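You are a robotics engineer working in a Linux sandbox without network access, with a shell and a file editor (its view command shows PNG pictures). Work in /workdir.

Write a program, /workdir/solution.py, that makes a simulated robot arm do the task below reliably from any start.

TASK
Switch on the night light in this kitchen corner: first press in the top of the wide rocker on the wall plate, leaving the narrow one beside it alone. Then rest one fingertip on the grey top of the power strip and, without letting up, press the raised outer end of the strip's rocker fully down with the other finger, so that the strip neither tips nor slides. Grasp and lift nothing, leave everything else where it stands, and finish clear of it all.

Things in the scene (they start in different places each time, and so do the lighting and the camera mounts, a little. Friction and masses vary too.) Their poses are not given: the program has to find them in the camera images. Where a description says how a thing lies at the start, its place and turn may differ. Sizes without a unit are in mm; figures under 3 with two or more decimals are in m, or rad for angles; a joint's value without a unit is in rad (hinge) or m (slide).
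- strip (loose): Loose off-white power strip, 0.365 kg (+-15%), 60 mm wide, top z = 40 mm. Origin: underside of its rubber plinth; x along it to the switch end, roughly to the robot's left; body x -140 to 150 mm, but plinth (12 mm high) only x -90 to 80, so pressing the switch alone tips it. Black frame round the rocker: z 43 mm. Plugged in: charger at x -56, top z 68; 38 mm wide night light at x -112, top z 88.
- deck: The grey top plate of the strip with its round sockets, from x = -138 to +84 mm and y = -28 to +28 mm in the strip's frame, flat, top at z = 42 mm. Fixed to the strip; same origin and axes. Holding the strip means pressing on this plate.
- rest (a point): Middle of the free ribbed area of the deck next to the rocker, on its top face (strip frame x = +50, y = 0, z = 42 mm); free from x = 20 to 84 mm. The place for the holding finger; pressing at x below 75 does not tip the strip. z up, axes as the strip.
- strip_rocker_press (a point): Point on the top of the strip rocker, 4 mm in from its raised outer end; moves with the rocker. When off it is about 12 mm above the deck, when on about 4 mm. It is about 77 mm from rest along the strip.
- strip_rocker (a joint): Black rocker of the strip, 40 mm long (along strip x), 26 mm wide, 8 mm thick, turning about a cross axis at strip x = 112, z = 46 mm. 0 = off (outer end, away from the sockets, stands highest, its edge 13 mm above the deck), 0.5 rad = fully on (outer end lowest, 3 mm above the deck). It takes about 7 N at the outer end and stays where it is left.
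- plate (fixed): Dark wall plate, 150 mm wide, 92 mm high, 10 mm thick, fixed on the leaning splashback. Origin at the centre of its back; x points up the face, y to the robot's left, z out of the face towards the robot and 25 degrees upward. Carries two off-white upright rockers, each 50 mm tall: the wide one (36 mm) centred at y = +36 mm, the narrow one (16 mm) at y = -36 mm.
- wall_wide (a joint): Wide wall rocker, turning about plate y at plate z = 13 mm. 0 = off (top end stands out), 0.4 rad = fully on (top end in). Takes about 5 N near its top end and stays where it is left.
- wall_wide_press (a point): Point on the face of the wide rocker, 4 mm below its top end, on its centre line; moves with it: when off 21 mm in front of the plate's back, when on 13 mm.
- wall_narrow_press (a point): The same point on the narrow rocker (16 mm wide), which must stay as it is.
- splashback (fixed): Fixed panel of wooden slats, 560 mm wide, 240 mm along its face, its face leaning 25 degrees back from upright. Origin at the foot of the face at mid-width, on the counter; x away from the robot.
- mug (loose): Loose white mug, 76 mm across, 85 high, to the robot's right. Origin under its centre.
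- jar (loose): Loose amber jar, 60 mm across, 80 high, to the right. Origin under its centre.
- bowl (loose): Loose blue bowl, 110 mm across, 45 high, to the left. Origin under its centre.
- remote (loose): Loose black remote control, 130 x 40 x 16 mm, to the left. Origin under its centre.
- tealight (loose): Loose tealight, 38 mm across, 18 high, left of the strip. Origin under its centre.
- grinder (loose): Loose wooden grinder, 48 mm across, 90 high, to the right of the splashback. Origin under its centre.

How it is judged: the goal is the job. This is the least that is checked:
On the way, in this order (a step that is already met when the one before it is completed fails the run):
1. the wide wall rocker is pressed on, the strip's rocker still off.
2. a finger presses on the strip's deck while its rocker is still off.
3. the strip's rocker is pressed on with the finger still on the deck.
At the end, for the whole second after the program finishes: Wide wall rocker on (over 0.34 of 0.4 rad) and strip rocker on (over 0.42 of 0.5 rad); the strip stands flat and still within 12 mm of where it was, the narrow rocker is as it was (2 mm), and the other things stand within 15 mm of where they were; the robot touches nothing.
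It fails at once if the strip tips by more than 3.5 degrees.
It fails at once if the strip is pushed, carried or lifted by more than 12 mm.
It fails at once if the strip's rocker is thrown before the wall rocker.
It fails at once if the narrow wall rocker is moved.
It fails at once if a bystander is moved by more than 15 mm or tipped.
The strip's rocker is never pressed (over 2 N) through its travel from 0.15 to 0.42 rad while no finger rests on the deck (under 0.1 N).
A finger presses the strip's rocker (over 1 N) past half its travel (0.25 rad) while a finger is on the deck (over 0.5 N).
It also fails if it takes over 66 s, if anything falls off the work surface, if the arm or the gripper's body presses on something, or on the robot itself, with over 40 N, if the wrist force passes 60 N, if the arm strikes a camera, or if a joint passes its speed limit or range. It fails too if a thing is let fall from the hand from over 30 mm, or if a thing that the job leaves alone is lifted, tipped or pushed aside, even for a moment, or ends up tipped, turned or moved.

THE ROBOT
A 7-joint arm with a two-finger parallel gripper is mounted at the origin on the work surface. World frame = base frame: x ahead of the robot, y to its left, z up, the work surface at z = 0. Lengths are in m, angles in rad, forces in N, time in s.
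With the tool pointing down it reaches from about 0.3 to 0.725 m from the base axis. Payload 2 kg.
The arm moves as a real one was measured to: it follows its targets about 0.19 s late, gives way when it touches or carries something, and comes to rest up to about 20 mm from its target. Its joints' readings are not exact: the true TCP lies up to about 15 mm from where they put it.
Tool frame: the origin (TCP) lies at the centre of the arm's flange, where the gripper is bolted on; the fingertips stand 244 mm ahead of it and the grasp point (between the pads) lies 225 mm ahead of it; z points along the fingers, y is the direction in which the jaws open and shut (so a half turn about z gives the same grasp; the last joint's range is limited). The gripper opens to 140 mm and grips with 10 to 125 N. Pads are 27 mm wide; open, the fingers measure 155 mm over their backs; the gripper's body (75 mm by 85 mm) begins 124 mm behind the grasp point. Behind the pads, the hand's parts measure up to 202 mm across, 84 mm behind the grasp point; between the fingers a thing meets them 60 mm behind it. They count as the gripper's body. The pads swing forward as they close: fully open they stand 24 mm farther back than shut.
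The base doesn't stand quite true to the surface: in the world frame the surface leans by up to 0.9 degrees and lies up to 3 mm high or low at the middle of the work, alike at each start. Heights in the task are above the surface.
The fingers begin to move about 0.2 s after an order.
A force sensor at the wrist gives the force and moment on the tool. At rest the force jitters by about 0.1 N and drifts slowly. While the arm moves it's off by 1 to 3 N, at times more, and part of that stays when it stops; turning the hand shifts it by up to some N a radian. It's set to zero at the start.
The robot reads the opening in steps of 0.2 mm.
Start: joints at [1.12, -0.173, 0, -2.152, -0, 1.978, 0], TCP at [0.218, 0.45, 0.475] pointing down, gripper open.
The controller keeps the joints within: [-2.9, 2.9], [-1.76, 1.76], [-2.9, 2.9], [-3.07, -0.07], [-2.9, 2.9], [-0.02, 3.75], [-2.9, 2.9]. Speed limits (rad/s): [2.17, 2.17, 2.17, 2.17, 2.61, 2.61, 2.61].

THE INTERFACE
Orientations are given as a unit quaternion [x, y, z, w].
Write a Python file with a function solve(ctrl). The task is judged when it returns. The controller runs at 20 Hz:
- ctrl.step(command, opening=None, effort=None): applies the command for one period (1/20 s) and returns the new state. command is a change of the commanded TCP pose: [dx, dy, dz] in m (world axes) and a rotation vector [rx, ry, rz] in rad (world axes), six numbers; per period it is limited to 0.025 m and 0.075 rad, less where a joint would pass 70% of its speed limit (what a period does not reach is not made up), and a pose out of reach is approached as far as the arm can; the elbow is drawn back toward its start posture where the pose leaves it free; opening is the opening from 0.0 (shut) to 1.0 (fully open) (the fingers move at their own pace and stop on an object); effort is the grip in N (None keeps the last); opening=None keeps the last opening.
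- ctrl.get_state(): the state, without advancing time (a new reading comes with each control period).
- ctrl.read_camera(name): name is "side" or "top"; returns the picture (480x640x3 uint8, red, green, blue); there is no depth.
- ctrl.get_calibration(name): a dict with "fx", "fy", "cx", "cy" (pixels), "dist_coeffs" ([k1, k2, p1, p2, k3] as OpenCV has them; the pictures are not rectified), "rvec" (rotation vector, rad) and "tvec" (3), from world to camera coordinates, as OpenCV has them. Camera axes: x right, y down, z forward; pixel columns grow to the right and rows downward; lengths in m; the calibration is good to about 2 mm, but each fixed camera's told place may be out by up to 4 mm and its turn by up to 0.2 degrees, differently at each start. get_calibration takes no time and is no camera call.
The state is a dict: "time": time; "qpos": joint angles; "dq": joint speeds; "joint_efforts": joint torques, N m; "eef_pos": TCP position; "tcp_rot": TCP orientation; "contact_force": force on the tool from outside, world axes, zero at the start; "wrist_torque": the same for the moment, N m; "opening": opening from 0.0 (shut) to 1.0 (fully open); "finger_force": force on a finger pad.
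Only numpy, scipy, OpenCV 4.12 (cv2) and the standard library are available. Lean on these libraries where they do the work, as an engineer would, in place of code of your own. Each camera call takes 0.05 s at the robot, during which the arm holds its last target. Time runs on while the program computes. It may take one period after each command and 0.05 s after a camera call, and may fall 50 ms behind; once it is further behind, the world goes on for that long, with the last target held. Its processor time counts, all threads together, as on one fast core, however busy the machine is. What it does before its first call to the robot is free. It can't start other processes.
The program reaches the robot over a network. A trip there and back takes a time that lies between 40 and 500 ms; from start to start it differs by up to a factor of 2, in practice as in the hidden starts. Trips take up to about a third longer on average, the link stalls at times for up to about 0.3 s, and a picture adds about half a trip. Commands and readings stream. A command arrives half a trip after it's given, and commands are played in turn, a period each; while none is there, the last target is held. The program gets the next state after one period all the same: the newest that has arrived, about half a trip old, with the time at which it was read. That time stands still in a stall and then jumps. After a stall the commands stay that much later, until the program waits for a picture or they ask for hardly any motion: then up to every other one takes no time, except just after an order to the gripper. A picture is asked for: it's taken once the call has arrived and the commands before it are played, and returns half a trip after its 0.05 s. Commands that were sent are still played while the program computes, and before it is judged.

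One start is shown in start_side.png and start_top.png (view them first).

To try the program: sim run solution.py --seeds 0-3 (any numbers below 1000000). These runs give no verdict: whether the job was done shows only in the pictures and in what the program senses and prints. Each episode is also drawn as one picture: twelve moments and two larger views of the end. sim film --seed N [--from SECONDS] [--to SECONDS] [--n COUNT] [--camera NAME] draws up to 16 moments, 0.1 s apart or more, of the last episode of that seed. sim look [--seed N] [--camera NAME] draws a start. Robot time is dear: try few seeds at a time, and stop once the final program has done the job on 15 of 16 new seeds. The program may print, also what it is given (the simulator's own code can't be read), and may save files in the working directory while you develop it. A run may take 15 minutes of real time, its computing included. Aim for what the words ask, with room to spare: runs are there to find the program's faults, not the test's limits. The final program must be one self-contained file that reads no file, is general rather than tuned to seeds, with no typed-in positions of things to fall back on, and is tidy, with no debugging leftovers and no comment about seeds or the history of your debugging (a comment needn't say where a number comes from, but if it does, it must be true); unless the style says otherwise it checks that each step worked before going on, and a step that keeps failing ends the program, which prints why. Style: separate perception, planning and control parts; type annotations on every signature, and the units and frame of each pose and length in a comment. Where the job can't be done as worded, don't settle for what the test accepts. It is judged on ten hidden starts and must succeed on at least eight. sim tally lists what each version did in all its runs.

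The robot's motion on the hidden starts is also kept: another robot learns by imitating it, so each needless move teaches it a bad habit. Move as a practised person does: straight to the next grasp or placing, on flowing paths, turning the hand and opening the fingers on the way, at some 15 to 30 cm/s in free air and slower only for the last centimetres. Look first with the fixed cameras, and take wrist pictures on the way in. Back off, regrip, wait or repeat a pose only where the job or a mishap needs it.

View /workdir/start_side.png

View /workdir/start_top.png

```bash
cd /workdir; ls -la; sim --help; nproc; python3 -c "import sys,scipy,numpy;print(sys.version,scipy.__version__,numpy.__version__)"; pip list 2>/dev/null
```

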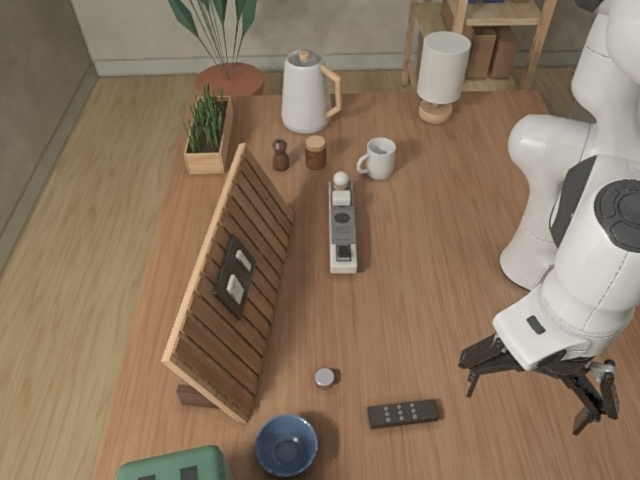

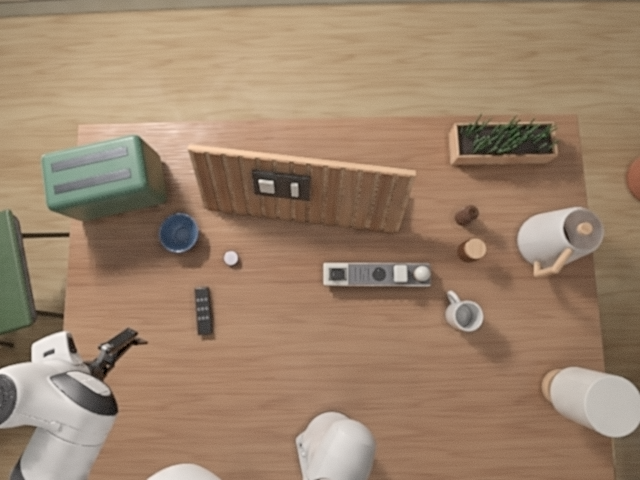

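```text
total 780
drwxr-xr-x  3 agent agent   4096 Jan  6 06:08 .
drwxr-xr-x 23 root  root    4096 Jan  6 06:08 ..
drwxr-xr-x  2 agent agent   4096 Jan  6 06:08 pics
-rw-r--r--  1 agent agent 390850 Jan  1  1970 start_side.png
-rw-r--r--  1 agent agent 391076 Jan  1  1970 start_top.png
usage: sim [-h] {run,look,film,tally} ...

positional arguments:
  {run,look,film,tally}

options:
  -h, --help            show this help message and exit
4
3.13.15 (main, Aug  5 2026, 12:25:43) [GCC 15.3.0] 1.16.1 2.3.5
```

```bash
cd /workdir; sim run --help; sim look --help; sim film --help; sim tally; python3 -c "
import cv2
for n,b in (('side',(200,150,400,350)),('top',(240,140,440,340))):
    im=cv2.imread(f'start_{n}.png')[b[1]:b[3],b[0]:b[2]]
    cv2.imwrite(f'/tmp/z_{n}.png',cv2.resize(im,None,fx=5,fy=5,interpolation=cv2.INTER_CUBIC))
"
```

View /tmp/z_side.png

View /tmp/z_top.png

```text
usage: sim run [-h] [--seeds SEEDS] [--film] program

positional arguments:
  program

options:
  -h, --help     show this help message and exit
  --seeds SEEDS
  --film
usage: sim look [-h] [--seed SEED] [--camera CAMERA]

options:
  -h, --help       show this help message and exit
  --seed SEED
  --camera CAMERA
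usage: sim film [-h] [--seed SEED] [--from START] [--to STOP] [--n N]
                [--camera CAMERA]

options:
  -h, --help       show this help message and exit
  --seed SEED
  --from START
  --to STOP
  --n N
  --camera CAMERA
no runs yet
```

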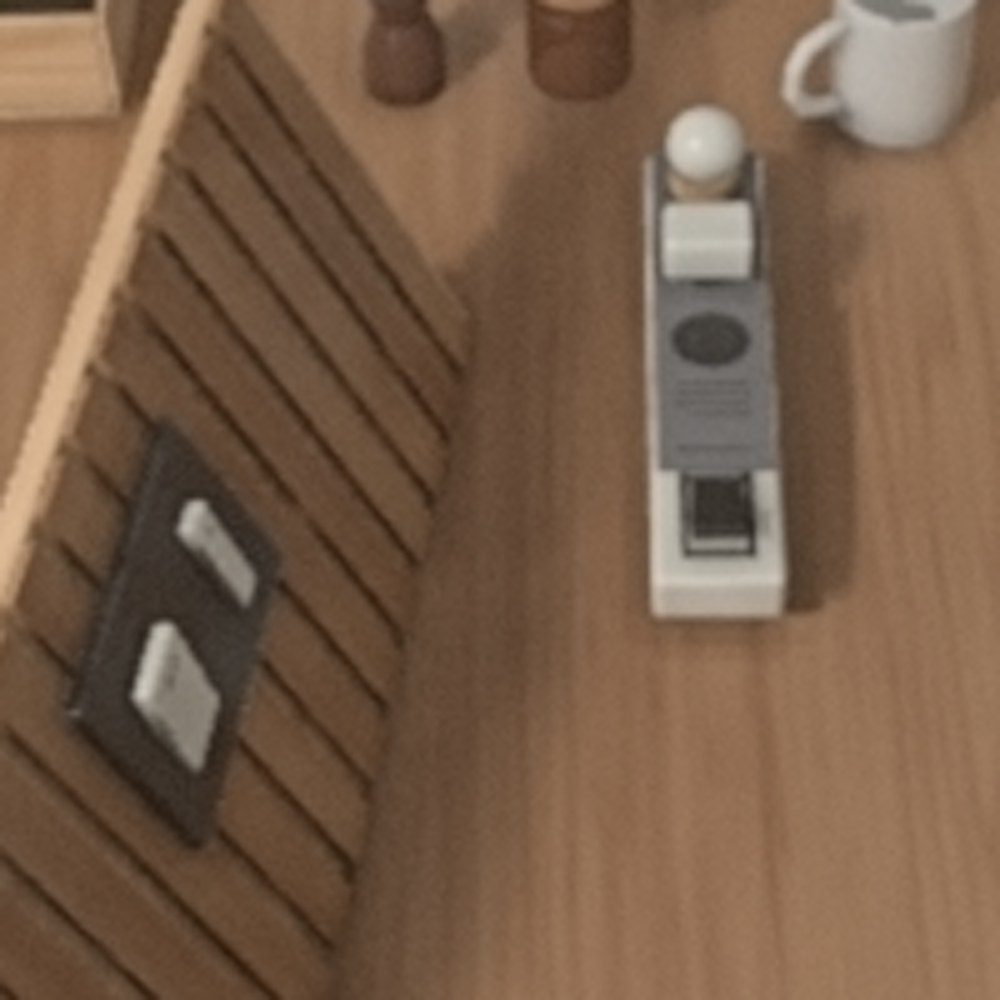

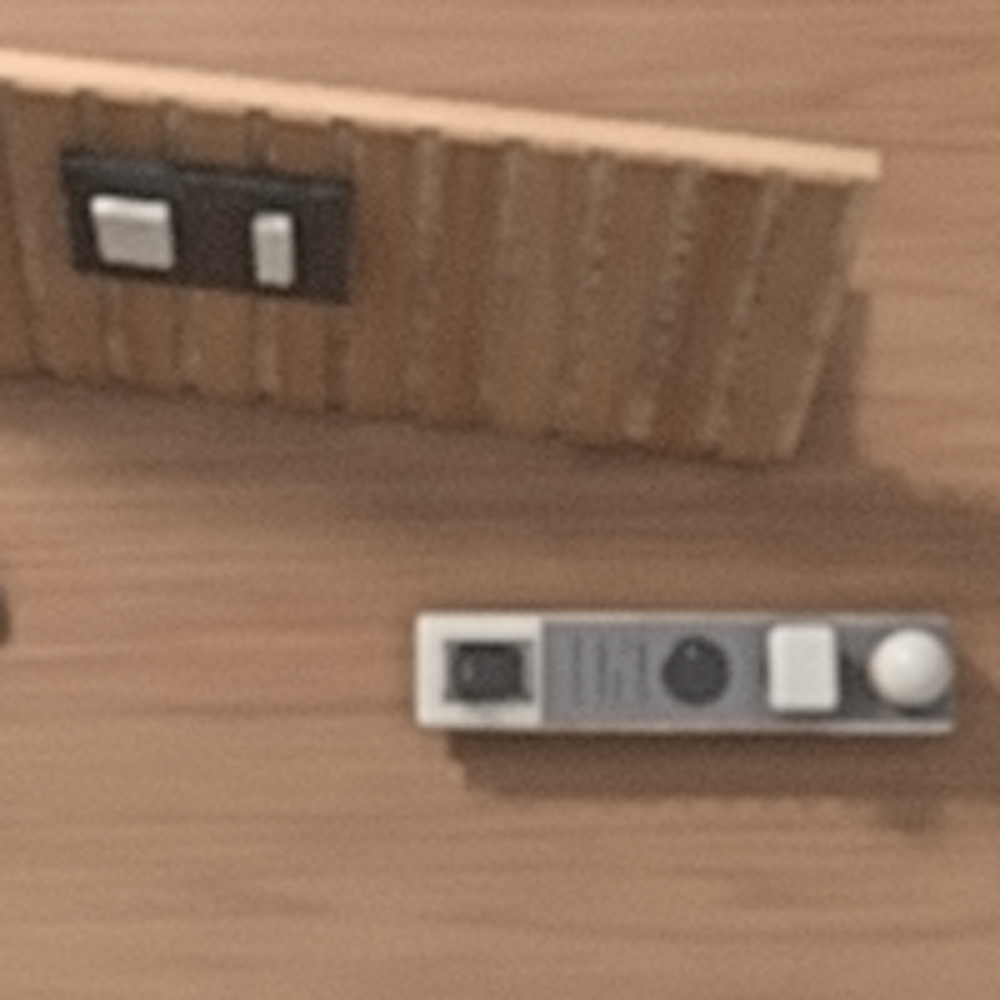

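```bash
cd /workdir; for s in 0 1 2 3 4 5; do sim look --seed $s; done; ls -la pics; sim look --seed 0 --camera foo
```

```text
picture: /workdir/pics/look_1.png
picture: /workdir/pics/look_2.png
picture: /workdir/pics/look_3.png
picture: /workdir/pics/look_4.png
picture: /workdir/pics/look_5.png
picture: /workdir/pics/look_6.png
total 2312
drwxr-xr-x 2 agent agent   4096 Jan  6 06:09 .
drwxr-xr-x 3 agent agent   4096 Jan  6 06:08 ..
-rw-r--r-- 1 agent agent 390131 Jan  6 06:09 look_1.png
-rw-r--r-- 1 agent agent 402409 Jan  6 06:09 look_2.png
-rw-r--r-- 1 agent agent 386990 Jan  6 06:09 look_3.png
-rw-r--r-- 1 agent agent 387792 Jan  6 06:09 look_4.png
-rw-r--r-- 1 agent agent 383699 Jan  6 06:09 look_5.png
-rw-r--r-- 1 agent agent 396628 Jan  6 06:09 look_6.png
refused: cameras: side, top
```

```bash
cd /workdir; mkdir -p looks; for s in $(seq 0 11); do for c in side top; do f=$(sim look --seed $s --camera $c | awk '{print $2}'); mv $f looks/${s}_$c.png; done; done; rm pics/*; python3 -c "
import cv2,numpy as np
for c in ('side','top'):
    ims=[cv2.imread(f'looks/{s}_{c}.png') for s in range(12)]
    cv2.imwrite(f'/tmp/m_{c}.png',np.vstack([np.hstack(ims[i*3:i*3+3]) for i in range(4)]))
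"
```

View /tmp/m_side.png

View /tmp/m_top.png

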